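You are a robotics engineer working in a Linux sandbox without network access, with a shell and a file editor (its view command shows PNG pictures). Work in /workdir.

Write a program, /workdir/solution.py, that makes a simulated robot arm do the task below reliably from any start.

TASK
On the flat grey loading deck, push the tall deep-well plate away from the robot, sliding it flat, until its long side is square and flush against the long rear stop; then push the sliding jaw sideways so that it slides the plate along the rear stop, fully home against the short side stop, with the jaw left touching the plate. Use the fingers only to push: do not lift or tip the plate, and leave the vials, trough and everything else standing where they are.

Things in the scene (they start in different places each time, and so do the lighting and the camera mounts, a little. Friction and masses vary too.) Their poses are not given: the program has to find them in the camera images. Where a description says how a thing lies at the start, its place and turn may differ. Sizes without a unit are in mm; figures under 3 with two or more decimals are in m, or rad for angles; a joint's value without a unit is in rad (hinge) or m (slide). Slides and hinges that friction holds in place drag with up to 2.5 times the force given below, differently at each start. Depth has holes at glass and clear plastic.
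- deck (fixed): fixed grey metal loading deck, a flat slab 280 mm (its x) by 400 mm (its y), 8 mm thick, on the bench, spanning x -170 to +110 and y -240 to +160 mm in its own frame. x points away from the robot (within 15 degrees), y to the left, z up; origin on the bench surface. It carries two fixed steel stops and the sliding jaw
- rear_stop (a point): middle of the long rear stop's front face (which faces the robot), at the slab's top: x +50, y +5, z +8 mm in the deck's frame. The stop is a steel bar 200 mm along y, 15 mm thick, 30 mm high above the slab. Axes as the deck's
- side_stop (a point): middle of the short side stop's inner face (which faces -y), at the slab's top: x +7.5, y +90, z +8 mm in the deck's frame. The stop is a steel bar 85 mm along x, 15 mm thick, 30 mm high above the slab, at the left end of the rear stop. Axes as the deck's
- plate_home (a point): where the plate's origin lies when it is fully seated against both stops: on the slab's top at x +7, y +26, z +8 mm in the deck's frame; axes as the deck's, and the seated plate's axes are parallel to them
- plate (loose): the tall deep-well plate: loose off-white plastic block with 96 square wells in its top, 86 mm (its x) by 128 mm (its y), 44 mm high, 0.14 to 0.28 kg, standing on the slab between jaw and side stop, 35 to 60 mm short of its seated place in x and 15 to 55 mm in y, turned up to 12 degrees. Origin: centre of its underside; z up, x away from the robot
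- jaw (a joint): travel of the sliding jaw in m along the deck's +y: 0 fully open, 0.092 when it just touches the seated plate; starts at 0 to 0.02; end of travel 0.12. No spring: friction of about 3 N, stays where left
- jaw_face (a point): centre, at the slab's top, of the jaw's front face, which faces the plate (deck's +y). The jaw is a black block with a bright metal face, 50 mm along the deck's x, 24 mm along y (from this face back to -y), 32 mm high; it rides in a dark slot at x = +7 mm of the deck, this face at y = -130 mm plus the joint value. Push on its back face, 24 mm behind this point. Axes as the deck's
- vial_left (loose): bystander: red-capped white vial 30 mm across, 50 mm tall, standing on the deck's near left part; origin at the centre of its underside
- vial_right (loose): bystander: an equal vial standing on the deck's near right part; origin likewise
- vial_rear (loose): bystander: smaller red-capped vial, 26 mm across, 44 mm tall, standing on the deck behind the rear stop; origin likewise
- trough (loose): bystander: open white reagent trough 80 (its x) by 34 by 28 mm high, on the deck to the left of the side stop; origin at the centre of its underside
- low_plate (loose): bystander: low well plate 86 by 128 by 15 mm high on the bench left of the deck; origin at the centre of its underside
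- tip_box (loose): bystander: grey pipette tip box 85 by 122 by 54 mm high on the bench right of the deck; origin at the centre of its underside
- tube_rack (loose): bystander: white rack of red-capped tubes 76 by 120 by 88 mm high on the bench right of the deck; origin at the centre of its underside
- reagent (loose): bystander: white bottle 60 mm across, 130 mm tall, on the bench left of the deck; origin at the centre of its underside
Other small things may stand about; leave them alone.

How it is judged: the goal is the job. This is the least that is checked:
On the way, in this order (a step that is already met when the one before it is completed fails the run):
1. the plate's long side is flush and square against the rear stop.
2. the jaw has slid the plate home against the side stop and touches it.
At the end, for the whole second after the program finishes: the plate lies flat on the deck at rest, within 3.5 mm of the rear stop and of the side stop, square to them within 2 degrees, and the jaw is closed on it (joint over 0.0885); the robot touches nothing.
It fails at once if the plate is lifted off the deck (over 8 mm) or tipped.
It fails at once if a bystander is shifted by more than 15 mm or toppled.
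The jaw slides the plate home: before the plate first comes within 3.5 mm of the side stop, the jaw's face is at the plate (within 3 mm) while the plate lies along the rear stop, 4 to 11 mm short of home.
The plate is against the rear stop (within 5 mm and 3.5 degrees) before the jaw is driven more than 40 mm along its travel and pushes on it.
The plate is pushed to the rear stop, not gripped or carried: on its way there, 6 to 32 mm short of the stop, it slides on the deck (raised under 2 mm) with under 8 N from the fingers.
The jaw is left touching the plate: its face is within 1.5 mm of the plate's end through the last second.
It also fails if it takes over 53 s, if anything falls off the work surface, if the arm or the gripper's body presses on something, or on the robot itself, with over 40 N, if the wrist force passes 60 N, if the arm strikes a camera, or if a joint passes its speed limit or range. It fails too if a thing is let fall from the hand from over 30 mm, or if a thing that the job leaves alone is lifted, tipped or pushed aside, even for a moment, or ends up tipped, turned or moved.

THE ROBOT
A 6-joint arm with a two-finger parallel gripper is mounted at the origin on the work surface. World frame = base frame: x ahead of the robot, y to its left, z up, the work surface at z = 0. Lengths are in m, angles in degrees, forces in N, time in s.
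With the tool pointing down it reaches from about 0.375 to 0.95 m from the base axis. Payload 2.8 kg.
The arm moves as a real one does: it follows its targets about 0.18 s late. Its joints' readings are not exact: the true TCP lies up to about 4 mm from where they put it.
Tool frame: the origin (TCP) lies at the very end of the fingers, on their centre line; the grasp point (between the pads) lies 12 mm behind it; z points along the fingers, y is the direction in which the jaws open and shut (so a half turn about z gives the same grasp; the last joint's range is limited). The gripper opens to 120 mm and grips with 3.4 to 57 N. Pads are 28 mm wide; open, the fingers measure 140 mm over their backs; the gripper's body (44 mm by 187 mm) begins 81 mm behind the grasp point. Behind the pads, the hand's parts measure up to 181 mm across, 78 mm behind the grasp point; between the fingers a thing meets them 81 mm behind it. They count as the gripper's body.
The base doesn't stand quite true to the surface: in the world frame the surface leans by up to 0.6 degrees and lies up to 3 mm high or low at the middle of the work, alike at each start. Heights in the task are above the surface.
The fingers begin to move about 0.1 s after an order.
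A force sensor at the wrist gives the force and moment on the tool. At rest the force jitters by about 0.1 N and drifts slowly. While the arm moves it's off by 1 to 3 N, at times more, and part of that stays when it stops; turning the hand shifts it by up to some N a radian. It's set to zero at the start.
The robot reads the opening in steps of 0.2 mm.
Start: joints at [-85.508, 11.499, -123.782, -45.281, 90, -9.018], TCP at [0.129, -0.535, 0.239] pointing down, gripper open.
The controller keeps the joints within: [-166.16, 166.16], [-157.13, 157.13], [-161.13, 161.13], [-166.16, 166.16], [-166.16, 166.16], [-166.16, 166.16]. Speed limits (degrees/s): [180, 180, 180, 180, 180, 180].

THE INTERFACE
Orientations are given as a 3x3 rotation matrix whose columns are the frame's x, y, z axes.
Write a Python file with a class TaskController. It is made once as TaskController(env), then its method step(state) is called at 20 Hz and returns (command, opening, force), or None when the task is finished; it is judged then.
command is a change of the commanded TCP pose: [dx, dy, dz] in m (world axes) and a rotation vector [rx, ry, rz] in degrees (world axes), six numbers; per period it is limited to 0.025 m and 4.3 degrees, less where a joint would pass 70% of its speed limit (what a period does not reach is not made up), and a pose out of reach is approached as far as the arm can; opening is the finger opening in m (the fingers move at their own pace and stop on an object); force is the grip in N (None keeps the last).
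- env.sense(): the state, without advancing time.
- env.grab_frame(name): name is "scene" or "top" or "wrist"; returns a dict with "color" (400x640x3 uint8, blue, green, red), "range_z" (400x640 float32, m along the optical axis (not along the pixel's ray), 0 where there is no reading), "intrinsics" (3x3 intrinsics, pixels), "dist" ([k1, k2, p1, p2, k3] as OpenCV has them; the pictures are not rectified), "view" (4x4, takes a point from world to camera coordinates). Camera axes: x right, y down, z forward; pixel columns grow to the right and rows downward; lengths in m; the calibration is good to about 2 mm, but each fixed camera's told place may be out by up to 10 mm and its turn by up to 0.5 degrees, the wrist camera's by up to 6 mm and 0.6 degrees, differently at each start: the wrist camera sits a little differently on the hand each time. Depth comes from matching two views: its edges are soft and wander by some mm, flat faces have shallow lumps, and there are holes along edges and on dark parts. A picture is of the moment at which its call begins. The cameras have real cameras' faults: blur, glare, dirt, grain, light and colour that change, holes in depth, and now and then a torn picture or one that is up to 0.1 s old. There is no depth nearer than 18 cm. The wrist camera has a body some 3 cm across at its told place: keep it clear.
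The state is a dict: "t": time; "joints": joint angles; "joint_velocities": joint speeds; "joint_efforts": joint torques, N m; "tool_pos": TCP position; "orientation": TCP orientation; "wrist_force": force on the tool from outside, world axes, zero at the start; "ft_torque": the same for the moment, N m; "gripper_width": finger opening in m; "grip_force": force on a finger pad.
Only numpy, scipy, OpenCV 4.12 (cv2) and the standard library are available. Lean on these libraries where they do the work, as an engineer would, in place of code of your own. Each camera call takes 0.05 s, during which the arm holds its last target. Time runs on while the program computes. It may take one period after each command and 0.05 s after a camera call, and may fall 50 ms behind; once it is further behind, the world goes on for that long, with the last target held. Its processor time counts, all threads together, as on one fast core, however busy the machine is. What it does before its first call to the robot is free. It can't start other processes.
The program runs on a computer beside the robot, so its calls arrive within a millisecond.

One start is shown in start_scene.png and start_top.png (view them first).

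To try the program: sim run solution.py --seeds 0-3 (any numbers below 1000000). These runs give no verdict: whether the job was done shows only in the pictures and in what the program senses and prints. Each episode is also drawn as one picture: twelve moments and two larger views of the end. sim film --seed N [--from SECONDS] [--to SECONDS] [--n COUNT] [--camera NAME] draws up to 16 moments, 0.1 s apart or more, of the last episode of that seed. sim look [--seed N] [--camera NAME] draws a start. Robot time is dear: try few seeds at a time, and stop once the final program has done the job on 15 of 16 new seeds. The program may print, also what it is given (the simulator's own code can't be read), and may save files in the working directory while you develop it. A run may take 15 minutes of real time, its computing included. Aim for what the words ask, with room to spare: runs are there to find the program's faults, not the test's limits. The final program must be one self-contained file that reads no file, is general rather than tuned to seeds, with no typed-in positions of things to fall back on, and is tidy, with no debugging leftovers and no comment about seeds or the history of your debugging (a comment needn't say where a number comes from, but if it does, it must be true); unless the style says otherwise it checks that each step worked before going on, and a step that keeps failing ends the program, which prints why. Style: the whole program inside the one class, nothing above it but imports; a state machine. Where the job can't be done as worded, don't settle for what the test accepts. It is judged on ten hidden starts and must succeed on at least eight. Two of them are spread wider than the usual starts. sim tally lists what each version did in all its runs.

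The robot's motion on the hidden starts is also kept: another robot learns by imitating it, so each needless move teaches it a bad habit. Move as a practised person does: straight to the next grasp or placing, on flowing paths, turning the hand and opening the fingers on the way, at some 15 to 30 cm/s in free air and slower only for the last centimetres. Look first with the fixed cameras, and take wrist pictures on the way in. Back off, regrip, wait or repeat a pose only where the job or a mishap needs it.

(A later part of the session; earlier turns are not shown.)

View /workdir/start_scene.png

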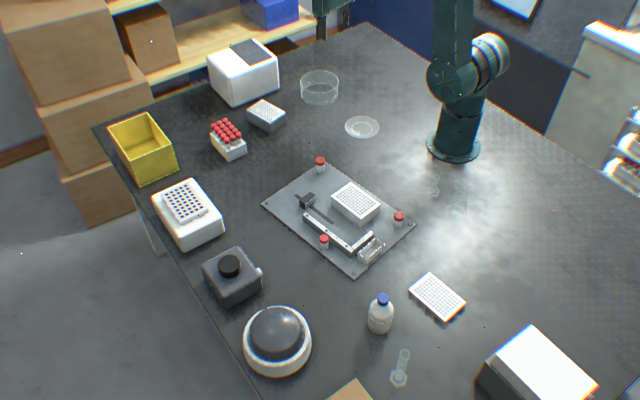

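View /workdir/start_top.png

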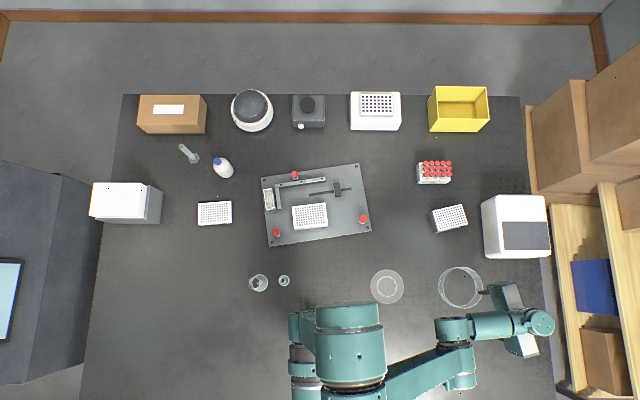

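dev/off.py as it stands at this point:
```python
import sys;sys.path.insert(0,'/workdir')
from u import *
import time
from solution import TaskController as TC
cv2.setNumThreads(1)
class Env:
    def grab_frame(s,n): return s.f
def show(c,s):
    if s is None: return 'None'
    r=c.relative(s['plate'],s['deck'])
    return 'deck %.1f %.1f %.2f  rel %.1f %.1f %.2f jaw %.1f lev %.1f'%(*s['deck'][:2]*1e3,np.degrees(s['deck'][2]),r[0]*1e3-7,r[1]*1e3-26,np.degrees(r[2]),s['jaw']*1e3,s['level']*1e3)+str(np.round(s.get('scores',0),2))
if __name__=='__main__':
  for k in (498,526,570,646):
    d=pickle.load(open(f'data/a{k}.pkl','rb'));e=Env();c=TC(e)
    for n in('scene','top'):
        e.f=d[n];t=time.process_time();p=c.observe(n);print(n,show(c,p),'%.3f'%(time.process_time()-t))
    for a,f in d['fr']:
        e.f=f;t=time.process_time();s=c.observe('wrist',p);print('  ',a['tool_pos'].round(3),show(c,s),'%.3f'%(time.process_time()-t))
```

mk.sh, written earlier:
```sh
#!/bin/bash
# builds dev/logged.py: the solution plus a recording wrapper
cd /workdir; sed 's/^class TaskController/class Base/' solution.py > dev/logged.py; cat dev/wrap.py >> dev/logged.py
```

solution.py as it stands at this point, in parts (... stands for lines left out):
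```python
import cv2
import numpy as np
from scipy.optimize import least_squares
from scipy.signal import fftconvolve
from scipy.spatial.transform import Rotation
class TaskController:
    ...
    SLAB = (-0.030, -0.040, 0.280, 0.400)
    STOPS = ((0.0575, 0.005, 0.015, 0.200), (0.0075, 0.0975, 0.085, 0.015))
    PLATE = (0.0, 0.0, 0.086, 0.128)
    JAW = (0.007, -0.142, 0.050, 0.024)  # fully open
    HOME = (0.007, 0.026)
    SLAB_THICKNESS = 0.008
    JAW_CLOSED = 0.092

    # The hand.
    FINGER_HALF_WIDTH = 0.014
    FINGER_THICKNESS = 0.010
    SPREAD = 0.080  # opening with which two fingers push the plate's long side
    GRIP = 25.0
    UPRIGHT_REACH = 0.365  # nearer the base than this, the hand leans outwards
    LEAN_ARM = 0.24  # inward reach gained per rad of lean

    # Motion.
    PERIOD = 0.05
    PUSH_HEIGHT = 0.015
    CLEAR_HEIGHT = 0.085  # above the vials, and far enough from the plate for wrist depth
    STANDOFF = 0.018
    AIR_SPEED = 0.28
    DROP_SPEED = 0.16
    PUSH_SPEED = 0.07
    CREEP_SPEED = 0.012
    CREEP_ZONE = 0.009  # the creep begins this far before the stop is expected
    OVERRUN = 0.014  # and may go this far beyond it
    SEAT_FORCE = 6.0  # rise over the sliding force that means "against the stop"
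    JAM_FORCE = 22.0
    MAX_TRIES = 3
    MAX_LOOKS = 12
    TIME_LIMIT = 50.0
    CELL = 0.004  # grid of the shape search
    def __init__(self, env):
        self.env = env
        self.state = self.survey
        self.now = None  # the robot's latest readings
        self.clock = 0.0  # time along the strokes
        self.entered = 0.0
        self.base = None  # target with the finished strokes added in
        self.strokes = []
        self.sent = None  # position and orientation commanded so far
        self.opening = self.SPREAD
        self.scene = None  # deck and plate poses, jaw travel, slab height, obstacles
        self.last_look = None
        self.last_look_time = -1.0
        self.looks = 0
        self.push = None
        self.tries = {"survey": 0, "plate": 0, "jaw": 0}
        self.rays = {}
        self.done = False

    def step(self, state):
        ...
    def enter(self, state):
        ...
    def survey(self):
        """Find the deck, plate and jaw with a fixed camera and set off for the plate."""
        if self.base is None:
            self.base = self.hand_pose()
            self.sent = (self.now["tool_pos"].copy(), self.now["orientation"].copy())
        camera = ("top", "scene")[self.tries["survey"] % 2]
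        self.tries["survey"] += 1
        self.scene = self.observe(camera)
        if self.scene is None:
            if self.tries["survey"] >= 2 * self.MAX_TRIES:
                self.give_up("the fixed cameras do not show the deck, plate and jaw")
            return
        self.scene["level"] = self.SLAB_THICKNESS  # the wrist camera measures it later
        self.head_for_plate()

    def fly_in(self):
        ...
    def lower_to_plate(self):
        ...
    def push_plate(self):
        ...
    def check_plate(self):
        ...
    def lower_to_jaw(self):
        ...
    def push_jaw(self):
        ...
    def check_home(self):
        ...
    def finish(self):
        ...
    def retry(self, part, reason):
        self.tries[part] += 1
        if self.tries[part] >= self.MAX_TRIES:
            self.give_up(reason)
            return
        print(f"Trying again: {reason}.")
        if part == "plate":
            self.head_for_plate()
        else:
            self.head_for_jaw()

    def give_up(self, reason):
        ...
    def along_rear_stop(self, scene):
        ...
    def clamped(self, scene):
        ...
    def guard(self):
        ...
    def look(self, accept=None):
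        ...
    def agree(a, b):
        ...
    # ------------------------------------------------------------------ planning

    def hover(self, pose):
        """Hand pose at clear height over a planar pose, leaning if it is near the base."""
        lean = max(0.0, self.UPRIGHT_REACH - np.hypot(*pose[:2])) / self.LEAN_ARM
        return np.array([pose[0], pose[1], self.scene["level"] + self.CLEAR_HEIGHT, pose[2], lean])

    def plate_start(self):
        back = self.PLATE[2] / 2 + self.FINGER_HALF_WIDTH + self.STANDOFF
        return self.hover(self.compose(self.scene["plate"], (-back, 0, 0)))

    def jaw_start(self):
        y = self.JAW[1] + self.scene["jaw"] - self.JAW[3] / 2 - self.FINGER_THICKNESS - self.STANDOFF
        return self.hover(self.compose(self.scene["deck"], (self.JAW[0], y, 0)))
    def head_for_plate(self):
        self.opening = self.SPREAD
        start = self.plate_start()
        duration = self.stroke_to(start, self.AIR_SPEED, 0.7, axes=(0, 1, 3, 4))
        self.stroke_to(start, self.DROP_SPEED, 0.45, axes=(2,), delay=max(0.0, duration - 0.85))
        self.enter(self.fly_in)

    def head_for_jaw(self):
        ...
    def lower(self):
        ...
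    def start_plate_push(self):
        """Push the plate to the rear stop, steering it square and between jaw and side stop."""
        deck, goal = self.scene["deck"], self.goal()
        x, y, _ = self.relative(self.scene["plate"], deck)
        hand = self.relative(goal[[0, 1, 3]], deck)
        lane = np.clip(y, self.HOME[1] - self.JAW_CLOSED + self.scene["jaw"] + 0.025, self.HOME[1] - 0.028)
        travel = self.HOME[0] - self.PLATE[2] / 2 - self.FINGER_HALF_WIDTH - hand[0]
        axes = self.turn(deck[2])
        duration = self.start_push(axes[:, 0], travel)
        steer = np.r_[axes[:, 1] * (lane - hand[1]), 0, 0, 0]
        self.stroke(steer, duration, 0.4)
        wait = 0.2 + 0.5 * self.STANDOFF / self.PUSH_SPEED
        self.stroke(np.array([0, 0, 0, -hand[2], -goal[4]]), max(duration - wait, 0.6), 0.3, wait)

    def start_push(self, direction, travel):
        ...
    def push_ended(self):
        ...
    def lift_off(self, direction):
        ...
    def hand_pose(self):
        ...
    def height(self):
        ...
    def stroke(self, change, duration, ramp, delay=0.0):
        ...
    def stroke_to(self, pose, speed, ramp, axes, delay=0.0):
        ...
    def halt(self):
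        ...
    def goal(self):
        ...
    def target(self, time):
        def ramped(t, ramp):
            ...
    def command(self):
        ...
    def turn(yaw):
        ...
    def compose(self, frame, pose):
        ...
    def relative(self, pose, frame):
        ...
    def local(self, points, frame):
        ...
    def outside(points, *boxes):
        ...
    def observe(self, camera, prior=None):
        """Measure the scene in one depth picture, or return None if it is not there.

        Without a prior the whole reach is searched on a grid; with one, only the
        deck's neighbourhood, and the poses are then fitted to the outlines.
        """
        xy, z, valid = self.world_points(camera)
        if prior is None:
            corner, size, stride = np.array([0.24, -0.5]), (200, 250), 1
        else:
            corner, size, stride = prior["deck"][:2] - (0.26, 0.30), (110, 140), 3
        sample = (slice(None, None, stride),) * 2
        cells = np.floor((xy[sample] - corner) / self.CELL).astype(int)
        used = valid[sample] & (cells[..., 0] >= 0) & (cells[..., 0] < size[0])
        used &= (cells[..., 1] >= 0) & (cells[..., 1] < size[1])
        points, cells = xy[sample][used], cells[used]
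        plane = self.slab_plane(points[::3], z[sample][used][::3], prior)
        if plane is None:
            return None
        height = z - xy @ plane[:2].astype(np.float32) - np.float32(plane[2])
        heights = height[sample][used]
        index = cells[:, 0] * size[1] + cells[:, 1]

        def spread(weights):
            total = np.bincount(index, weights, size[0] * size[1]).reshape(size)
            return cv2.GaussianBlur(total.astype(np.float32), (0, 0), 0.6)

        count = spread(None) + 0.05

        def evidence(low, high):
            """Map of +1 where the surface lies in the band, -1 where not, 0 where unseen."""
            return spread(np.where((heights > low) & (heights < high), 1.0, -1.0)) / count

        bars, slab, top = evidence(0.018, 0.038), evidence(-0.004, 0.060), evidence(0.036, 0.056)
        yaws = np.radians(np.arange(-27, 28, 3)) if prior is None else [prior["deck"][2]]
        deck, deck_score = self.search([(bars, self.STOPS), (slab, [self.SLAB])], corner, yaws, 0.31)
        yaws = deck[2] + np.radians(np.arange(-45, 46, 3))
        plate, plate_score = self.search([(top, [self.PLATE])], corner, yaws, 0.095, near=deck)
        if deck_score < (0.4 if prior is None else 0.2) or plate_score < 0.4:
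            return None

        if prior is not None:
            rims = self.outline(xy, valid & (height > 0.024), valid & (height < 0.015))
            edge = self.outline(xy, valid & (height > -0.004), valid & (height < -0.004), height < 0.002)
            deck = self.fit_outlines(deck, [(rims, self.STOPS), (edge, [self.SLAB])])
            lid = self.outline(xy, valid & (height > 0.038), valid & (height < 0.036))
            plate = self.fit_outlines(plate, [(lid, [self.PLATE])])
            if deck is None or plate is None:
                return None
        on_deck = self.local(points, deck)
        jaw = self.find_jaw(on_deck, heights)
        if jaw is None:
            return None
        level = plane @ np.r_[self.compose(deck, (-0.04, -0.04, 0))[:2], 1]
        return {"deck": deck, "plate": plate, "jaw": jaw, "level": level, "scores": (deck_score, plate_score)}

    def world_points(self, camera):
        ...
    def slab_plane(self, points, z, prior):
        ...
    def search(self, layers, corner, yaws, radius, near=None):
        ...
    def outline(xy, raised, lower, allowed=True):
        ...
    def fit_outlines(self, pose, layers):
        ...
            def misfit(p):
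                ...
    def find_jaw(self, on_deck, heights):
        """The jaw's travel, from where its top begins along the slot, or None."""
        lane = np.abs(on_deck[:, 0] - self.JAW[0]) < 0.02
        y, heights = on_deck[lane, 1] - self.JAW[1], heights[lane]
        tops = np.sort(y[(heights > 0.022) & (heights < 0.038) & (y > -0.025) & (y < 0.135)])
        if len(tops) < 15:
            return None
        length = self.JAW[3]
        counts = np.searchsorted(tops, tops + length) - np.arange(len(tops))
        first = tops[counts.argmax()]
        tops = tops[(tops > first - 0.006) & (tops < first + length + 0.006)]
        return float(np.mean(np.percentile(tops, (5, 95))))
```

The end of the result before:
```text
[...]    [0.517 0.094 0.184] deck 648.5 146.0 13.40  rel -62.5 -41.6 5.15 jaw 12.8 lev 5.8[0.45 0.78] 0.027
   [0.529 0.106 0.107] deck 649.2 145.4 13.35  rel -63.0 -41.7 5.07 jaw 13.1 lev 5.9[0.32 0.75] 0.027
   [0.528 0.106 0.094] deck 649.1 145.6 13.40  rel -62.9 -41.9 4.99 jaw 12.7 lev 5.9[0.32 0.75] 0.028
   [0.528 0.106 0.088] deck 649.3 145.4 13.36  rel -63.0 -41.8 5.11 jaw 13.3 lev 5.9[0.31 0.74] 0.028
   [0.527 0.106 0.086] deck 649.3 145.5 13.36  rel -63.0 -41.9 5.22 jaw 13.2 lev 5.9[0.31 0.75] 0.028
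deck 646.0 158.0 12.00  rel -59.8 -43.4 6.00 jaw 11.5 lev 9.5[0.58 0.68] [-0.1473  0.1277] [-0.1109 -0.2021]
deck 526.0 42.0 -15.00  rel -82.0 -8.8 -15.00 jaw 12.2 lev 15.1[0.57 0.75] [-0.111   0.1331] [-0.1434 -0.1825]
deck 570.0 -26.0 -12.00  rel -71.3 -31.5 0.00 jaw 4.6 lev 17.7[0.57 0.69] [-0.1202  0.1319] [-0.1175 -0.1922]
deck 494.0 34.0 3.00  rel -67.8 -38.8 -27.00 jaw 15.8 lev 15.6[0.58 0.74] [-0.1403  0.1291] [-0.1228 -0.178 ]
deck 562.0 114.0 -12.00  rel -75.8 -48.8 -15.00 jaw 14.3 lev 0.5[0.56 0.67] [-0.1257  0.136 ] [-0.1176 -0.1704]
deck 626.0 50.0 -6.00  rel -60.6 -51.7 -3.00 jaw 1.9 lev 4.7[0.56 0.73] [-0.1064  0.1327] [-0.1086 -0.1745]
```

```bash
cd /workdir; python3 - <<'E'
s=open('solution.py').read()
def rep(a,b):
    global s
    assert s.count(a)==1,a
    s=s.replace(a,b)
rep("""        lane = np.clip(y, self.HOME[1] - self.JAW_CLOSED + self.scene["jaw"] + 0.025, self.HOME[1] - 0.028)
""","""        slack = max(self.JAW_CLOSED - self.scene["jaw"], 0.0)
        margin = min(0.027, slack / 2)
        lane = np.clip(y, self.HOME[1] - slack + margin, self.HOME[1] - margin)
""")
rep("x, y, _ = self.relative(self.scene[\"plate\"], deck)","y = self.relative(self.scene[\"plate\"], deck)[1]")
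rep("(lane - hand[1])","(lane + self.aside - hand[1])")
rep("(-back, 0, 0)))","(-back, self.aside, 0)))")
rep("""        self.opening = self.SPREAD
        start = self.plate_start()
""","""        if not self.place_fingers():
            self.give_up("there is no room for the fingers behind the plate")
            return
        start = self.plate_start()
""")
rep("""    def plate_start(self):
""",'''    def place_fingers(self):
        """Choose the widest, most central pair of contacts that keeps clear of the bystanders."""
        nearby = self.local(self.bystanders, self.relative(self.scene["plate"], self.scene["deck"]))
        depth = self.STANDOFF + 2 * self.FINGER_HALF_WIDTH
        options = []
        for opening, aside in ((0.08, 0), (0.07, 0.005), (0.07, -0.005), (0.06, 0.01), (0.06, -0.01),
                               (0.045, 0.01), (0.045, -0.01)):
            swept = (-(self.PLATE[2] + depth) / 2, aside, depth, opening + 2 * self.FINGER_THICKNESS)
            room = np.min(self.outside(nearby, swept), initial=self.ROOM)
            options.append((room, opening, aside))
        room, self.opening, self.aside = max(options, key=lambda option: option[0])
        return room > 0.004

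    def plate_start(self):
''')
rep("""    SPREAD = 0.080  # opening with which two fingers push the plate's long side
""","")
rep("""    STANDOFF = 0.018
""","""    STANDOFF = 0.018
    ROOM = 0.016  # wanted between the fingers and a bystander
""")
rep("""        self.opening = self.SPREAD
""","""        self.opening = 0.12
        self.aside = 0.0  # of the hand from the middle of the plate's long side
        self.bystanders = None  # points of other things, in the deck's frame
""")
rep(", slab height, obstacles",", slab height")
rep("""        self.head_for_plate()

    def fly_in""","""        self.bystanders = self.scene["others"]
        self.head_for_plate()

    def fly_in""")
rep("""        if jaw is None:
            return None
""","""        if jaw is None and prior is None:
            return None
        others = (heights > 0.025) & (self.outside(self.local(points, plate), self.PLATE) > 0.012)
""")
rep("""        return {"deck": deck, "plate": plate, "jaw": jaw, "level": level, "scores": (deck_score, plate_score)}""",
"""        return {"deck": deck, "plate": plate, "jaw": prior["jaw"] if jaw is None else jaw,
                "level": level, "others": on_deck[others]}""")
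rep("""        return float(np.mean(np.percentile(tops, (5, 95))))""","""        back, front = np.percentile(tops, (5, 95))
        return (back + front) / 2 if front - back > 0.65 * length else None""")
rep("from where its top begins along the slot, or None","from where its top lies along the slot, or None if it is not in full view")
open('solution.py','w').write(s)
E
dev/mk.sh; sim run dev/logged.py --seeds 0-1
```

```text
seed 0: ran (14.51 s, 0.21 s of it while the program computed)
  peaks (forces smoothed over 0.04 s; joint_speed as a share of its limit): {'wrist_N': 16.83, 'joint_speed': 0.33}
  printed:
       0.00 top z237 deck 526.0 42.0 -15.00 | plate -82.0 -8.8 -15.00 jaw 12.2 lev 15.1 (375ms)
    0.00 fly_in 
       2.86 wrist z238 deck 512.2 48.1 -13.32 | plate -79.8 -11.5 -14.01 jaw 11.3 lev 9.5 (109ms)
       3.01 wrist z229 deck 512.3 47.6 -13.26 | plate -79.8 -11.1 -14.17 jaw 12.2 lev 9.0 (37ms)
    3.01 lower_to_plate 
    4.06 push_plate 
    7.01 check_plate short -4.0 drag 0.9 F 8.1 seated True h 15.9
       7.81 wrist z83 deck 511.8 43.3 -13.28 | plate 0.9 -22.1 0.05 jaw 12.7 lev 8.9 (38ms)
    7.81 lower_to_jaw 
    9.11 push_jaw 
    12.01 check_home short 3.3 drag 7.8 F 14.3 seated True h 16.7
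       12.91 wrist z92 deck 511.4 43.8 -13.20 | plate 0.8 -0.8 -0.13 jaw 92.4 lev 9.8 (54ms)
    Done: the plate is home against both stops with the jaw closed on it.
    12.91 finish 
    /workdir/data/r526_42.pkl
seed 1: ran (14.36 s, 0.26 s of it while the program computed)
  peaks (forces smoothed over 0.04 s; joint_speed as a share of its limit): {'wrist_N': 19.03, 'joint_speed': 0.23}
  printed:
       0.00 top z237 deck 646.0 158.0 12.00 | plate -59.8 -43.4 6.00 jaw 11.5 lev 9.5 (259ms)
    0.00 fly_in 
       3.05 wrist z238 deck 648.4 148.0 13.31 | plate -63.2 -42.6 4.98 jaw 11.5 lev 6.0 (114ms)
       3.26 wrist z227 deck 648.6 147.4 13.38 | plate -63.1 -41.9 5.18 jaw 11.4 lev 5.9 (56ms)
    3.26 lower_to_plate 
    4.31 push_plate 
    6.96 check_plate short -2.7 drag 0.4 F 8.0 seated True h 15.9
       7.76 wrist z79 deck 649.4 144.8 13.41 | plate -0.1 -38.2 0.78 jaw 12.8 lev 6.1 (37ms)
    7.76 lower_to_jaw 
    9.06 push_jaw 
    11.86 check_home short 7.4 drag 6.6 F 13.6 seated True h 16.6
       12.71 wrist z87 deck 648.6 144.8 13.39 | plate 0.9 -1.0 0.13 jaw 91.5 lev 6.6 (51ms)
    Done: the plate is home against both stops with the jaw closed on it.
    12.71 finish 
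    /workdir/data/r646_158.pkl
seed 0 drawn, picture: /workdir/pics/film_12_0.png
seed 1 drawn, picture: /workdir/pics/film_12_1.png
2 run
```

View /workdir/pics/film_12_0.png

```bash
cd /workdir; python3 -c "import matplotlib;print(1)"; cat > dev/tr.py <<'E'
from off import *
d=pickle.load(open(sys.argv[1],'rb'));c=TC(None);D=d['scene']['deck'];R=c.turn(D[2]);L=d['log']
t0,t1,k=float(sys.argv[2]),float(sys.argv[3]),int(sys.argv[4])
for i in range(1,len(L),k):
    s,n,T=L[i]
    if not t0<=s['t']<=t1: continue
    p=c.local(s['tool_pos'][:2],D)*1e3;q=c.local(T[:2],D)*1e3;lv=d['scene']['level']
    v=np.linalg.norm(s['tool_pos']-L[i-1][0]['tool_pos'])/(s['t']-L[i-1][0]['t'])
    O=s['orientation'];F=s['wrist_force'];M=s['ft_torque']
    print('%5.2f %-9s p %6.1f %6.1f %5.1f yaw %5.1f | T %6.1f %6.1f %5.1f | v %3.0f F %5.1f %5.1f %5.1f M %5.2f %5.2f %5.2f w %.0f'%(s['t'],n[:9],*p,(s['tool_pos'][2]-lv)*1e3,np.degrees(np.arctan2(O[0,1],-O[1,1])-D[2]),*q,(T[2]-lv)*1e3,v*1e3,*(F[:2]@R),F[2],*(M[:2]@R),M[2],s['gripper_width']*1e3))
E
python3 dev/tr.py data/r526_42.pkl 2.5 14 2;  python3 dev/tr.py data/r646_158.pkl 6.3 7.4 1; python3 dev/tr.py data/r646_158.pkl 11.2 12.3 1
```

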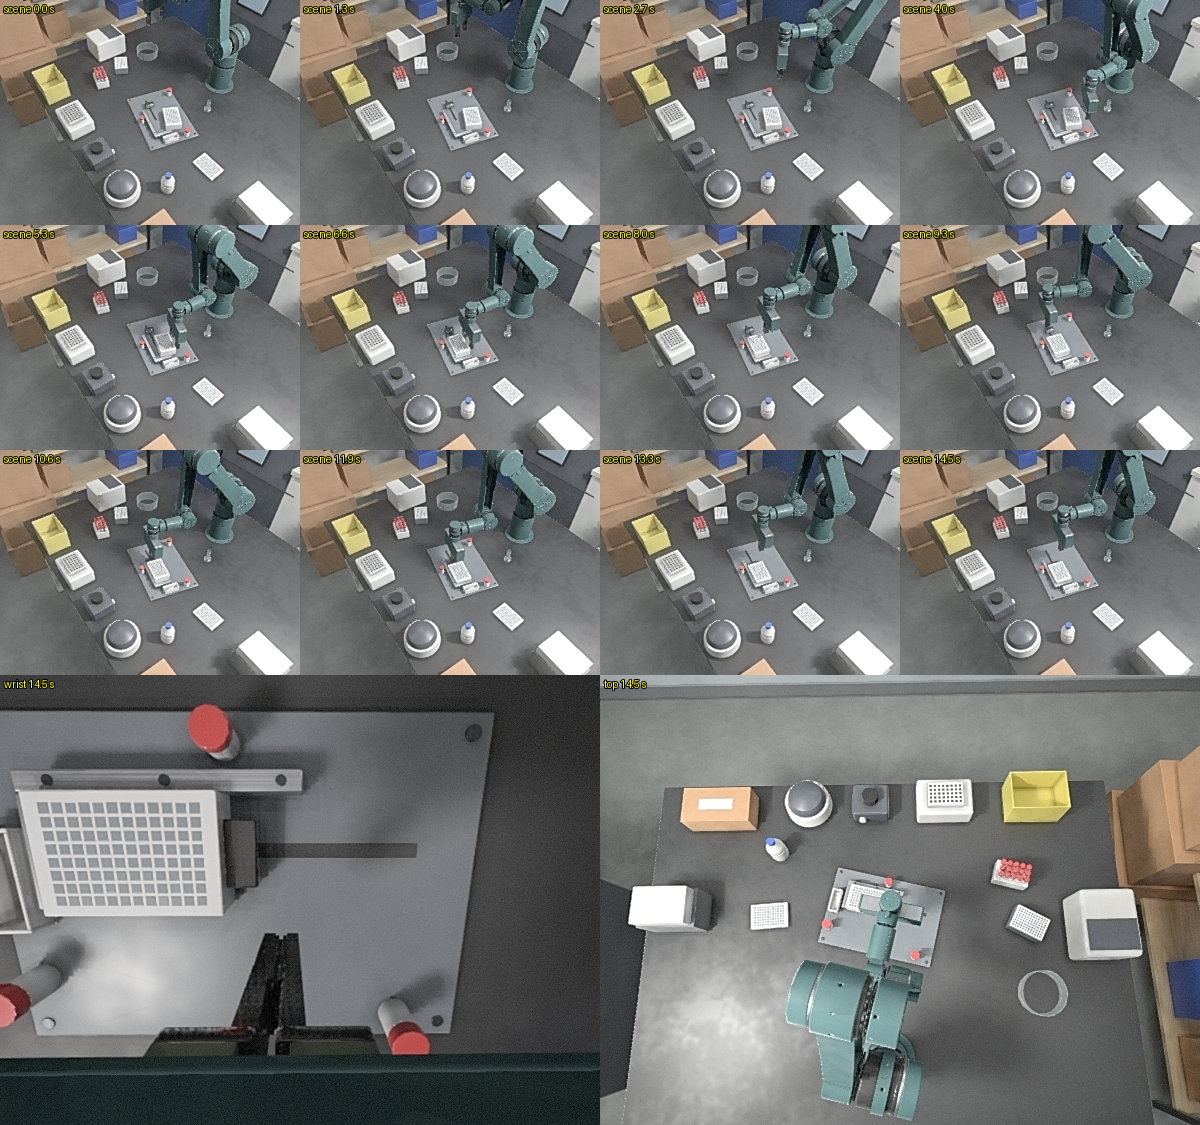

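```text
 2.51 fly_in    p -163.2 -164.0 231.2 yaw -30.2 | T -153.5 -100.5 228.5 | v 290 F  -1.2  -1.3  -0.8 M -0.01  0.03 -0.00 w 80
 2.61 fly_in    p -160.6 -136.2 229.9 yaw -28.3 | T -149.1  -72.8 227.8 | v 276 F  -0.6  -0.7  -0.5 M -0.01  0.04  0.00 w 80
 2.71 fly_in    p -155.9 -108.9 230.5 yaw -26.4 | T -144.8  -45.2 223.8 | v 277 F  -0.9   0.4  -0.8 M -0.01  0.03  0.00 w 80
 2.81 fly_in    p -151.4  -81.7 230.0 yaw -24.6 | T -140.7  -19.1 214.6 | v 275 F  -0.3  -0.3  -0.1 M -0.03  0.04 -0.00 w 80
 2.96 fly_in    p -145.1  -42.0 223.7 yaw -21.8 | T -135.8   12.4 193.0 | v 268 F  -0.4   1.6   0.5 M  0.13 -0.01  0.01 w 80
 3.11 lower_to_ p -139.2  -11.1 211.7 yaw -19.8 | T -133.6   30.9 169.1 | v 237 F   1.1   2.8   0.7 M  0.16 -0.06  0.01 w 80
 3.21 lower_to_ p -137.0    6.5 198.5 yaw -18.6 | T -134.8   35.8 153.2 | v 218 F  -1.1  -1.5   0.9 M -0.07  0.06  0.00 w 80
 3.31 lower_to_ p -133.7   22.4 180.9 yaw -17.4 | T -137.6   36.3 137.4 | v 238 F  -0.2  -0.5  -1.2 M  0.02  0.10  0.01 w 80
 3.41 lower_to_ p -130.5   32.1 165.3 yaw -16.4 | T -140.6   35.2 121.6 | v 176 F  -0.7  -0.0   0.9 M  0.06 -0.01  0.01 w 80
 3.51 lower_to_ p -132.8   35.1 148.2 yaw -15.9 | T -143.4   34.0 104.2 | v 169 F  -0.2   0.4  -0.8 M  0.01  0.05  0.00 w 80
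 3.61 lower_to_ p -134.8   35.6 132.1 yaw -15.3 | T -145.1   33.4  85.4 | v 164 F  -0.9   0.2  -1.1 M -0.01  0.05  0.00 w 80
 3.71 lower_to_ p -136.7   35.2 114.8 yaw -14.8 | T -145.5   33.2  66.6 | v 177 F  -0.6  -1.1   0.2 M -0.01  0.05  0.01 w 80
 3.81 lower_to_ p -138.0   34.8  96.3 yaw -14.5 | T -145.5   33.2  49.2 | v 188 F  -0.3  -0.5  -0.4 M -0.02  0.05  0.00 w 80
 3.91 lower_to_ p -138.5   34.6  77.5 yaw -14.3 | T -145.5   33.2  34.2 | v 187 F   0.0   0.1  -0.6 M -0.01  0.04  0.01 w 80
 4.01 lower_to_ p -140.6   34.0  59.2 yaw -14.2 | T -145.5   33.2  22.9 | v 184 F  -0.7   0.5  -0.4 M -0.01  0.04  0.01 w 80
 4.11 push_plat p -143.5   33.1  43.0 yaw -14.2 | T -145.1   33.1  16.8 | v 157 F  -0.6  -0.3  -0.1 M -0.01  0.08  0.02 w 80
 4.21 push_plat p -143.5   33.0  31.0 yaw -14.2 | T -142.9   32.2  15.0 | v 110 F  -0.1  -0.3  -0.2 M  0.00  0.03  0.01 w 80
 4.31 push_plat p -143.5   33.1  23.4 yaw -14.1 | T -138.3   30.3  15.0 | v  64 F  -0.7  -0.3  -0.9 M -0.02  0.05 -0.00 w 80
 4.41 push_plat p -142.2   33.2  19.8 yaw -13.9 | T -131.9   27.7  15.0 | v  34 F  -1.3   0.5  -0.1 M  0.02  0.07  0.01 w 80
 4.51 push_plat p -137.2   32.0  19.3 yaw -13.9 | T -125.1   24.9  15.0 | v  68 F  -0.8  -0.2  -0.6 M  0.00  0.06  0.01 w 80
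 4.61 push_plat p -131.6   28.8  17.7 yaw -13.8 | T -118.3   22.1  15.0 | v  65 F  -0.9   0.1  -0.2 M  0.00  0.06  0.01 w 80
 4.71 push_plat p -127.0   25.0  15.0 yaw -13.4 | T -111.4   19.4  15.0 | v  67 F  -1.0  -0.7  -0.2 M -0.01  0.06 -0.01 w 80
 4.81 push_plat p -120.6   21.8  14.7 yaw -12.5 | T -104.6   16.6  15.0 | v  75 F  -1.1  -0.9  -0.6 M -0.01  0.09 -0.00 w 80
 4.91 push_plat p -113.4   19.0  15.0 yaw -11.3 | T  -97.8   13.8  15.0 | v  75 F  -0.4  -0.1  -0.3 M  0.01  0.09  0.00 w 80
 5.01 push_plat p -106.7   16.1  15.0 yaw -10.0 | T  -91.0   11.1  15.0 | v  73 F  -0.5  -0.4  -0.4 M  0.00  0.11 -0.00 w 80
 5.11 push_plat p  -99.9   13.3  14.9 yaw  -8.6 | T  -84.2    8.3  15.0 | v  73 F  -1.8  -0.6  -0.8 M  0.01  0.11  0.00 w 80
 5.21 push_plat p  -93.3   10.5  14.9 yaw  -7.2 | T  -77.4    5.5  15.0 | v  72 F  -0.8  -0.8  -0.8 M  0.01  0.11 -0.00 w 80
 5.31 push_plat p  -86.5    7.7  14.8 yaw  -5.8 | T  -70.7    2.8  15.0 | v  73 F  -0.7  -0.7  -1.1 M  0.01  0.10 -0.01 w 80
 5.41 push_plat p  -79.8    4.8  14.8 yaw  -4.4 | T  -65.0    0.6  15.0 | v  73 F  -1.7   0.2  -1.0 M  0.01  0.11  0.03 w 80
 5.51 push_plat p  -73.2    2.1  14.8 yaw  -3.0 | T  -61.3   -0.6  15.0 | v  70 F  -1.2  -0.9  -0.0 M -0.01  0.10  0.01 w 80
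 5.61 push_plat p  -67.5   -0.2  14.8 yaw  -1.7 | T  -59.4   -1.0  15.0 | v  58 F  -1.0  -0.0  -0.1 M -0.01  0.09  0.01 w 80
 5.71 push_plat p  -63.2   -1.6  15.1 yaw  -0.8 | T  -58.2   -1.0  15.0 | v  42 F  -0.5  -0.9   0.0 M -0.01  0.08  0.00 w 80
 5.81 push_plat p  -60.5   -2.2  15.5 yaw  -0.3 | T  -57.0   -1.0  15.0 | v  24 F  -0.9  -0.1  -0.4 M -0.01  0.10  0.01 w 80
 5.91 push_plat p  -58.8   -2.4  15.7 yaw  -0.1 | T  -55.8   -1.0  15.0 | v  17 F  -1.0  -0.5  -0.4 M -0.01  0.12  0.01 w 80
 6.01 push_plat p  -57.3   -2.4  15.8 yaw  -0.0 | T  -54.6   -1.0  15.0 | v  14 F  -1.3  -0.1  -0.2 M -0.01  0.12  0.00 w 80
 6.11 push_plat p  -55.9   -2.4  15.9 yaw   0.0 | T  -53.4   -1.0  15.0 | v  13 F  -1.2  -0.3  -0.3 M  0.00  0.12  0.02 w 80
 6.21 push_plat p  -54.6   -2.4  16.0 yaw   0.0 | T  -52.2   -1.0  15.0 | v  12 F  -1.3  -0.6  -0.4 M -0.02  0.12  0.00 w 80
 6.31 push_plat p  -53.4   -2.4  16.0 yaw   0.0 | T  -51.0   -1.0  15.0 | v  13 F  -1.5  -0.6  -0.6 M  0.00  0.12  0.00 w 80
 6.41 push_plat p  -52.1   -2.3  16.0 yaw   0.0 | T  -49.8   -1.0  15.0 | v  12 F  -1.2  -0.4  -0.3 M -0.03  0.11 -0.00 w 80
 6.51 push_plat p  -51.0   -2.3  16.0 yaw   0.0 | T  -48.6   -1.0  15.0 | v  11 F  -1.7  -0.8  -0.3 M -0.02  0.11  0.01 w 80
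 6.61 push_plat p  -49.8   -2.2  16.0 yaw   0.0 | T  -47.4   -1.0  15.0 | v  12 F  -1.2  -0.3  -0.6 M -0.01  0.12  0.01 w 80
 6.71 push_plat p  -48.6   -2.2  16.0 yaw   0.0 | T  -46.2   -1.0  15.0 | v  12 F  -1.2  -0.3  -0.4 M -0.01  0.12  0.01 w 80
 6.81 push_plat p  -47.4   -2.2  16.0 yaw   0.0 | T  -45.0   -1.0  15.0 | v  12 F  -1.1  -0.7  -0.5 M -0.01  0.12  0.00 w 80
 6.91 push_plat p  -46.2   -2.1  16.0 yaw   0.0 | T  -43.8   -1.0  15.0 | v  12 F  -1.8  -0.4  -0.1 M -0.01  0.19  0.01 w 80
 7.01 check_pla p  -46.0   -2.0  15.9 yaw  -0.1 | T  -46.3   -2.0  15.0 | v   2 F  -8.1  -0.2   7.4 M -0.19  1.45 -0.23 w 80
 7.11 check_pla p  -45.9   -1.9  15.9 yaw  -0.1 | T  -50.0   -2.0  15.2 | v   1 F -12.3   0.4  11.1 M -0.30  2.23 -0.35 w 80
 7.21 check_pla p  -45.9   -2.0  15.9 yaw  -0.1 | T  -53.8   -2.0  18.6 | v   1 F -12.9   1.0  12.3 M -0.24  2.35 -0.39 w 80
 7.31 check_pla p  -46.4   -2.9  16.0 yaw   0.0 | T  -54.0   -2.0  28.5 | v  19 F   0.1  -1.3  -0.8 M -0.14 -0.03  0.00 w 80
 7.41 check_pla p  -49.6   -3.1  19.8 yaw   0.0 | T  -54.0   -2.0  43.8 | v  60 F  -1.7  -0.2  -1.1 M -0.03  0.08  0.01 w 80
 7.51 check_pla p  -49.8   -3.1  30.0 yaw   0.0 | T  -54.0   -2.1  60.3 | v 108 F  -1.2   0.2  -0.7 M  0.02  0.05  0.01 w 80
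 7.61 check_pla p  -50.1   -3.2  43.4 yaw   0.0 | T  -53.1   -4.6  75.6 | v 147 F  -0.9  -0.3  -0.9 M -0.01  0.06  0.01 w 80
 7.71 check_pla p  -49.8   -3.2  59.2 yaw   0.0 | T  -50.2  -12.5  85.5 | v 160 F  -1.3   0.4  -0.3 M  0.00  0.05  0.01 w 62
 7.81 lower_to_ p  -48.6   -5.4  74.4 yaw   0.1 | T  -44.8  -27.4  88.9 | v 150 F  -0.5   0.6  -0.1 M  0.02  0.05  0.01 w 35
 7.96 lower_to_ p  -44.8  -15.5  88.4 yaw   0.1 | T  -32.4  -61.2  89.1 | v  93 F  -1.0   0.7   0.7 M  0.06  0.05  0.01 w 3
 8.06 lower_to_ p  -41.5  -31.3  89.9 yaw   0.2 | T  -22.9  -87.3  89.1 | v 211 F  -0.9   0.6  -0.5 M  0.02  0.05  0.00 w 0
 8.16 lower_to_ p  -36.6  -55.7  89.0 yaw   0.1 | T  -13.4 -113.3  89.1 | v 255 F  -2.4  -0.7  -0.4 M -0.01  0.10  0.01 w 0
 8.26 lower_to_ p  -27.3  -81.3  89.8 yaw   0.0 | T   -4.9 -136.5  89.1 | v 278 F   0.3  -0.5  -0.0 M -0.00  0.04  0.01 w 0
 8.36 lower_to_ p  -17.1 -106.8  91.5 yaw  -0.0 | T    1.4 -154.0  89.1 | v 272 F  -0.8  -2.3   0.1 M -0.03  0.03  0.00 w 0
 8.46 lower_to_ p   -7.8 -130.1  93.2 yaw  -0.1 | T    5.3 -164.5  88.4 | v 240 F  -1.0  -0.8   0.6 M -0.05  0.00  0.01 w 0
 8.56 lower_to_ p   -1.4 -148.6  93.3 yaw  -0.1 | T    6.8 -168.7  84.1 | v 180 F  -0.4  -1.6   0.0 M -0.08  0.03  0.01 w 0
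 8.66 lower_to_ p    3.5 -160.7  92.1 yaw  -0.1 | T    7.0 -169.3  74.8 | v 117 F  -0.2  -2.0  -0.3 M -0.05  0.02  0.01 w 0
 8.76 lower_to_ p    4.5 -166.5  85.7 yaw  -0.0 | T    7.0 -169.3  61.0 | v  93 F   0.3  -0.1   0.1 M -0.05  0.03  0.00 w 0
 8.86 lower_to_ p    5.7 -168.7  76.7 yaw   0.0 | T    7.0 -169.3  45.1 | v  96 F  -0.9  -0.7  -0.2 M -0.02  0.00  0.00 w 0
 8.96 lower_to_ p    5.9 -169.4  64.0 yaw   0.0 | T    7.0 -169.3  30.8 | v 137 F  -0.7  -1.3   0.2 M -0.02  0.03 -0.01 w 0
 9.06 lower_to_ p    5.8 -169.6  49.1 yaw   0.0 | T    7.0 -169.3  20.8 | v 151 F  -1.4  -1.0   0.3 M -0.02  0.04  0.01 w 0
 9.16 push_jaw  p    5.4 -169.6  34.9 yaw   0.0 | T    7.0 -168.9  16.0 | v 137 F  -0.4  -0.3  -0.1 M -0.00  0.03  0.01 w 0
 9.26 push_jaw  p    5.0 -169.6  24.1 yaw   0.0 | T    7.0 -166.7  15.0 | v  97 F  -0.7  -0.5  -0.2 M -0.01  0.03  0.00 w 0
 9.36 push_jaw  p    5.5 -169.7  18.4 yaw   0.0 | T    7.0 -162.1  15.0 | v  44 F  -0.7   0.0  -0.4 M -0.01  0.03  0.01 w 0
 9.46 push_jaw  p    6.5 -169.8  16.7 yaw  -0.1 | T    7.0 -155.6  15.0 | v  14 F  -0.8  -1.2   0.1 M -0.06  0.04  0.00 w 0
 9.56 push_jaw  p    7.2 -166.0  16.5 yaw  -0.2 | T    7.0 -148.8  15.0 | v  51 F  -0.5  -0.6  -0.0 M -0.04  0.04  0.00 w 0
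 9.66 push_jaw  p    7.5 -159.5  16.4 yaw  -0.1 | T    7.0 -142.0  15.0 | v  70 F  -0.2  -1.2   0.3 M -0.03  0.04  0.01 w 0
 9.76 push_jaw  p    7.5 -155.0  16.4 yaw  -0.2 | T    7.0 -135.2  15.0 | v  18 F  -1.6  -8.8  -0.0 M -1.56  0.28  0.01 w 0
 9.86 push_jaw  p    7.6 -147.9  16.4 yaw  -0.1 | T    7.0 -128.4  15.0 | v  75 F  -2.0  -7.6   0.1 M -1.42  0.19 -0.02 w 0
 9.96 push_jaw  p    7.6 -141.1  16.4 yaw  -0.1 | T    7.0 -121.6  15.0 | v  71 F  -1.4  -7.7  -1.8 M -1.45  0.10 -0.02 w 0
10.06 push_jaw  p    7.7 -134.4  16.4 yaw  -0.1 | T    7.0 -114.8  15.0 | v  68 F  -0.6  -6.7  -2.6 M -1.47  0.05 -0.03 w 0
10.16 push_jaw  p    7.7 -127.6  16.4 yaw  -0.1 | T    7.0 -108.0  15.0 | v  68 F  -0.7  -7.1  -4.9 M -1.50 -0.00 -0.02 w 0
10.26 push_jaw  p    7.8 -120.8  16.4 yaw  -0.1 | T    7.0 -101.2  15.0 | v  68 F  -0.9  -7.7  -6.7 M -1.51 -0.07 -0.02 w 0
10.36 push_jaw  p    7.9 -114.0  16.6 yaw  -0.1 | T    7.0  -94.4  15.0 | v  68 F  -0.5  -8.2  -6.8 M -1.51  0.05 -0.02 w 0
10.46 push_jaw  p    8.0 -107.1  16.6 yaw  -0.1 | T    7.0  -88.3  15.0 | v  68 F  -0.3  -7.6  -6.9 M -1.51 -0.02 -0.03 w 0
10.56 push_jaw  p    8.0 -100.4  16.6 yaw  -0.1 | T    7.0  -84.1  15.0 | v  67 F   0.1  -7.5  -6.7 M -1.51 -0.07 -0.03 w 0
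10.66 push_jaw  p    8.1  -94.4  16.6 yaw  -0.1 | T    7.0  -81.8  15.0 | v  56 F   1.0  -8.1  -7.0 M -1.52 -0.13 -0.04 w 0
10.76 push_jaw  p    8.1  -89.9  16.7 yaw  -0.1 | T    7.0  -80.5  15.0 | v  41 F  -0.3  -8.3  -6.3 M -1.54 -0.07 -0.03 w 0
10.86 push_jaw  p    8.1  -86.9  16.6 yaw  -0.1 | T    7.0  -79.3  15.0 | v  26 F   0.2  -7.7  -6.8 M -1.48 -0.14 -0.03 w 0
10.96 push_jaw  p    8.2  -85.1  16.6 yaw  -0.1 | T    7.0  -78.1  15.0 | v  17 F   0.7  -7.5  -7.4 M -1.50 -0.17 -0.05 w 0
11.06 push_jaw  p    8.2  -83.7  16.6 yaw  -0.1 | T    7.0  -76.9  15.0 | v  13 F   0.8  -7.7  -7.2 M -1.51 -0.17 -0.04 w 0
11.16 push_jaw  p    8.2  -82.5  16.6 yaw  -0.1 | T    7.0  -75.7  15.0 | v  12 F   0.1  -7.6  -7.4 M -1.51 -0.20 -0.03 w 0
11.26 push_jaw  p    8.2  -81.3  16.6 yaw  -0.1 | T    7.0  -74.5  15.0 | v  12 F   0.4  -8.1  -7.3 M -1.50 -0.21 -0.04 w 0
11.36 push_jaw  p    8.2  -80.1  16.7 yaw  -0.1 | T    7.0  -73.3  15.0 | v  12 F  -0.2  -7.8  -6.6 M -1.51 -0.11 -0.03 w 0
11.46 push_jaw  p    8.2  -78.9  16.7 yaw  -0.1 | T    7.0  -72.1  15.0 | v  12 F   0.6  -7.7  -6.7 M -1.50 -0.14 -0.02 w 0
11.56 push_jaw  p    8.2  -77.7  16.7 yaw  -0.1 | T    7.0  -70.9  15.0 | v  12 F   0.2  -7.8  -6.5 M -1.51 -0.16 -0.02 w 0
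11.66 push_jaw  p    8.2  -76.4  16.6 yaw  -0.1 | T    7.0  -69.7  15.0 | v  12 F   0.5  -7.8  -6.4 M -1.50 -0.17 -0.03 w 0
11.76 push_jaw  p    8.2  -75.2  16.7 yaw  -0.1 | T    7.0  -68.5  15.0 | v  12 F   0.6  -7.7  -6.7 M -1.50 -0.20 -0.04 w 0
11.86 push_jaw  p    8.3  -75.2  16.7 yaw  -0.2 | T    7.0  -67.3  15.0 | v   0 F  -0.1 -10.4  -5.7 M -2.07 -0.06 -0.04 w 0
11.96 push_jaw  p    8.3  -75.2  16.7 yaw  -0.2 | T    7.0  -66.1  15.0 | v   1 F  -0.4 -12.8  -5.1 M -2.54  0.07 -0.03 w 0
12.06 check_hom p    8.2  -75.3  16.7 yaw  -0.2 | T    8.2  -76.8  15.0 | v   1 F  -1.2 -15.0  -4.2 M -3.00  0.19 -0.01 w 0
12.16 check_hom p    8.3  -75.3  16.7 yaw  -0.2 | T    8.2  -81.7  16.1 | v   1 F  -1.9 -13.4  -4.0 M -2.74  0.29 -0.03 w 0
12.26 check_hom p    8.4  -75.2  16.6 yaw   0.1 | T    8.2  -83.3  22.6 | v   3 F  -4.3  -3.2  -1.8 M -0.67  0.69  0.00 w 0
12.36 check_hom p   10.3  -77.5  17.5 yaw   0.2 | T    7.5  -83.3  35.5 | v  42 F   0.2   0.2  -0.3 M  0.01 -0.02  0.01 w 0
12.46 check_hom p   10.1  -80.7  22.0 yaw   0.1 | T    3.5  -83.3  51.7 | v  91 F  -1.0  -0.1  -0.2 M -0.02 -0.01  0.01 w 0
12.56 check_hom p    9.8  -82.1  34.1 yaw   0.1 | T   -5.0  -83.3  67.8 | v 129 F  -0.8   0.5  -0.6 M -0.03  0.03  0.00 w 0
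12.66 check_hom p    6.7  -82.5  49.3 yaw   0.1 | T  -16.8  -83.3  80.7 | v 162 F   0.0  -0.7   0.1 M -0.03 -0.00  0.00 w 0
12.76 check_hom p   -0.2  -82.5  65.2 yaw   0.1 | T  -28.6  -83.3  87.2 | v 176 F  -0.7  -0.6   0.4 M -0.01  0.01  0.01 w 0
12.86 check_hom p  -10.2  -82.5  78.6 yaw   0.1 | T  -37.1  -83.3  88.3 | v 162 F  -1.0  -0.7   0.1 M -0.01  0.03  0.00 w 0
13.01 finish    p  -26.4  -82.6  87.9 yaw   0.1 | T  -41.7  -83.3  88.3 | v 117 F  -0.5  -1.1   0.6 M -0.01  0.06 -0.00 w 0
13.11 finish    p  -34.6  -83.1  88.1 yaw   0.1 | T  -41.8  -83.3  88.3 | v  73 F  -0.7  -0.0   0.0 M -0.02  0.04 -0.00 w 0
13.21 finish    p  -40.2  -83.5  87.5 yaw   0.0 | T  -41.8  -83.3  88.3 | v  44 F  -1.0  -0.6  -0.3 M -0.01  0.07  0.01 w 0
 6.31 push_plat p  -54.5  -17.0  16.0 yaw   0.0 | T  -51.5  -15.9  15.0 | v  12 F  -0.2   0.7  -0.4 M  0.01  0.11  0.02 w 80
 6.36 push_plat p  -53.8  -17.0  16.0 yaw  -0.0 | T  -50.9  -15.9  15.0 | v  13 F  -0.3   1.0  -0.7 M  0.01  0.11  0.01 w 80
 6.41 push_plat p  -53.3  -17.0  16.0 yaw   0.0 | T  -50.3  -15.9  15.0 | v  11 F  -0.4   0.8  -0.2 M -0.00  0.11  0.02 w 80
 6.46 push_plat p  -52.6  -17.0  16.0 yaw  -0.0 | T  -49.7  -15.9  15.0 | v  13 F  -0.5   0.9  -0.5 M  0.01  0.11  0.01 w 80
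 6.51 push_plat p  -52.0  -17.0  16.0 yaw   0.0 | T  -49.1  -15.9  15.0 | v  12 F   0.1   0.5  -0.4 M  0.01  0.12  0.01 w 80
 6.56 push_plat p  -51.4  -17.0  16.0 yaw   0.0 | T  -48.5  -15.9  15.0 | v  12 F  -0.0   0.7  -0.4 M  0.02  0.11  0.02 w 80
 6.61 push_plat p  -50.8  -17.0  16.0 yaw   0.0 | T  -47.9  -15.9  15.0 | v  12 F  -0.2   0.8  -0.7 M  0.01  0.11  0.01 w 80
 6.66 push_plat p  -50.2  -17.0  16.0 yaw   0.0 | T  -47.3  -15.9  15.0 | v  12 F  -0.4   0.7  -0.5 M  0.01  0.12  0.01 w 80
 6.71 push_plat p  -49.6  -17.0  16.0 yaw   0.0 | T  -46.7  -15.9  15.0 | v  12 F  -0.7   0.6  -0.1 M  0.01  0.11  0.02 w 80
 6.76 push_plat p  -49.0  -17.0  16.0 yaw   0.0 | T  -46.1  -15.9  15.0 | v  12 F  -0.3   0.8  -0.2 M  0.01  0.11  0.01 w 80
 6.81 push_plat p  -48.4  -17.0  16.0 yaw   0.0 | T  -45.5  -15.9  15.0 | v  12 F  -0.1   1.0  -0.8 M  0.00  0.11  0.01 w 80
 6.86 push_plat p  -47.8  -17.0  16.0 yaw   0.0 | T  -44.9  -15.9  15.0 | v  12 F   0.0   1.2  -0.5 M  0.00  0.11  0.01 w 80
 6.91 push_plat p  -47.4  -17.0  16.0 yaw  -0.0 | T  -44.3  -15.9  15.0 | v   9 F  -3.6   1.6   2.8 M  0.13  0.80 -0.08 w 80
 6.96 check_pla p  -47.3  -16.9  15.9 yaw  -0.1 | T  -47.5  -16.9  15.0 | v   2 F  -8.0   2.4   7.1 M  0.12  1.66 -0.19 w 80
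 7.01 check_pla p  -47.2  -17.0  15.9 yaw  -0.1 | T  -48.9  -16.9  15.0 | v   1 F -12.4   2.1  11.5 M  0.18  2.51 -0.22 w 80
 7.06 check_pla p  -47.2  -17.0  15.9 yaw  -0.1 | T  -51.3  -16.9  15.2 | v   0 F -13.5   2.4  12.4 M  0.17  2.73 -0.24 w 80
 7.11 check_pla p  -47.2  -17.0  15.9 yaw  -0.1 | T  -53.7  -16.9  16.2 | v   0 F -13.6   2.8  12.9 M  0.19  2.78 -0.23 w 80
 7.16 check_pla p  -47.2  -17.0  15.9 yaw  -0.1 | T  -55.0  -16.9  18.6 | v   1 F -13.6   2.4  12.6 M  0.19  2.78 -0.22 w 80
 7.21 check_pla p  -47.3  -17.0  15.8 yaw  -0.0 | T  -55.3  -16.9  22.7 | v   2 F  -3.1   0.5   4.1 M -0.17  0.64 -0.14 w 80
 7.26 check_pla p  -48.8  -16.6  14.8 yaw  -0.0 | T  -55.3  -16.9  28.5 | v  36 F   0.9  -0.5   0.1 M -0.09 -0.07  0.02 w 80
 7.31 check_pla p  -52.2  -15.8  13.7 yaw   0.0 | T  -55.3  -16.9  35.7 | v  74 F  -0.2   0.3  -0.8 M -0.03  0.02  0.02 w 80
 7.36 check_pla p  -54.7  -15.4  15.3 yaw   0.1 | T  -55.3  -16.9  43.8 | v  59 F  -1.4   0.7  -1.2 M  0.01  0.08  0.01 w 80
11.21 push_jaw  p   10.2  -83.6  16.5 yaw  -0.2 | T    7.0  -74.5  15.0 | v  13 F   2.4  -6.8   6.6 M -1.41 -0.43 -0.03 w 0
11.26 push_jaw  p   10.2  -83.0  16.5 yaw  -0.2 | T    7.0  -73.9  15.0 | v  11 F   2.7  -6.7   6.5 M -1.41 -0.44 -0.02 w 0
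11.31 push_jaw  p   10.2  -82.4  16.5 yaw  -0.2 | T    7.0  -73.3  15.0 | v  12 F   2.5  -6.5   6.3 M -1.41 -0.43 -0.01 w 0
11.36 push_jaw  p   10.2  -81.8  16.5 yaw  -0.2 | T    7.0  -72.7  15.0 | v  12 F   2.8  -6.6   6.5 M -1.41 -0.43 -0.02 w 0
11.41 push_jaw  p   10.2  -81.2  16.5 yaw  -0.2 | T    7.0  -72.1  15.0 | v  12 F   2.8  -6.7   5.9 M -1.40 -0.44 -0.01 w 0
11.46 push_jaw  p   10.2  -80.6  16.5 yaw  -0.2 | T    7.0  -71.5  15.0 | v  12 F   2.6  -6.7   6.4 M -1.40 -0.44 -0.01 w 0
11.51 push_jaw  p   10.2  -80.0  16.5 yaw  -0.2 | T    7.0  -70.9  15.0 | v  12 F   2.7  -7.0   6.1 M -1.42 -0.45 -0.01 w 0
11.56 push_jaw  p   10.2  -79.4  16.5 yaw  -0.2 | T    7.0  -70.3  15.0 | v  12 F   2.6  -6.7   6.3 M -1.41 -0.45 -0.01 w 0
11.61 push_jaw  p   10.2  -79.4  16.5 yaw  -0.2 | T    7.0  -69.7  15.0 | v   1 F   3.3  -8.4   5.2 M -1.79 -0.62 -0.03 w 0
11.66 push_jaw  p   10.2  -79.4  16.5 yaw  -0.2 | T    7.0  -69.1  15.0 | v   0 F   3.8  -9.6   4.8 M -1.98 -0.68 -0.02 w 0
11.71 push_jaw  p   10.2  -79.4  16.6 yaw  -0.3 | T    7.0  -68.5  15.0 | v   1 F   4.3 -10.9   3.9 M -2.29 -0.79 -0.01 w 0
11.76 push_jaw  p   10.2  -79.4  16.6 yaw  -0.3 | T    7.0  -67.9  15.0 | v   1 F   4.9 -11.7   3.4 M -2.42 -0.87 -0.02 w 0
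11.81 push_jaw  p   10.2  -79.4  16.6 yaw  -0.3 | T    7.0  -67.3  15.0 | v   1 F   5.2 -12.6   2.4 M -2.64 -0.99 -0.03 w 0
11.86 check_hom p   10.2  -79.4  16.6 yaw  -0.3 | T   10.2  -79.6  15.0 | v   1 F   5.7 -13.6   2.2 M -2.83 -1.11 -0.02 w 0
11.91 check_hom p   10.1  -79.4  16.6 yaw  -0.4 | T   10.2  -81.0  15.0 | v   1 F   6.4 -14.5   1.6 M -3.04 -1.20 -0.01 w 0
11.96 check_hom p   10.2  -79.4  16.7 yaw  -0.4 | T   10.2  -83.4  15.2 | v   1 F   6.5 -14.8   1.4 M -3.07 -1.23 -0.01 w 0
12.01 check_hom p   10.2  -79.4  16.7 yaw  -0.3 | T   10.2  -85.8  16.1 | v   1 F   6.6 -13.9   1.5 M -2.84 -1.23 -0.04 w 0
12.06 check_hom p   10.2  -79.4  16.6 yaw  -0.2 | T   10.2  -87.1  18.5 | v   2 F   2.6  -8.1   4.3 M -1.73 -0.43 -0.02 w 0
12.11 check_hom p   10.3  -79.4  16.4 yaw  -0.0 | T   10.2  -87.4  22.6 | v   4 F   0.5  -3.0   3.7 M -0.66 -0.07 -0.02 w 0
12.16 check_hom p    9.9  -79.4  15.6 yaw   0.1 | T   10.1  -87.4  28.4 | v  18 F   1.7   0.2   1.1 M -0.11 -0.13  0.00 w 0
12.21 check_hom p    7.8  -80.2  13.9 yaw   0.2 | T    9.5  -87.4  35.5 | v  56 F   0.5   1.1  -0.1 M  0.01  0.02  0.02 w 0
12.26 check_hom p    6.1  -81.7  14.0 yaw   0.2 | T    8.0  -87.4  43.5 | v  46 F  -0.4   1.3  -1.8 M -0.01  0.08  0.02 w 0
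Traceback (most recent call last):
  File "<string>", line 1, in <module>
    import matplotlib;print(1)
    ^^^^^^^^^^^^^^^^^
ModuleNotFoundError: No module named 'matplotlib'
```

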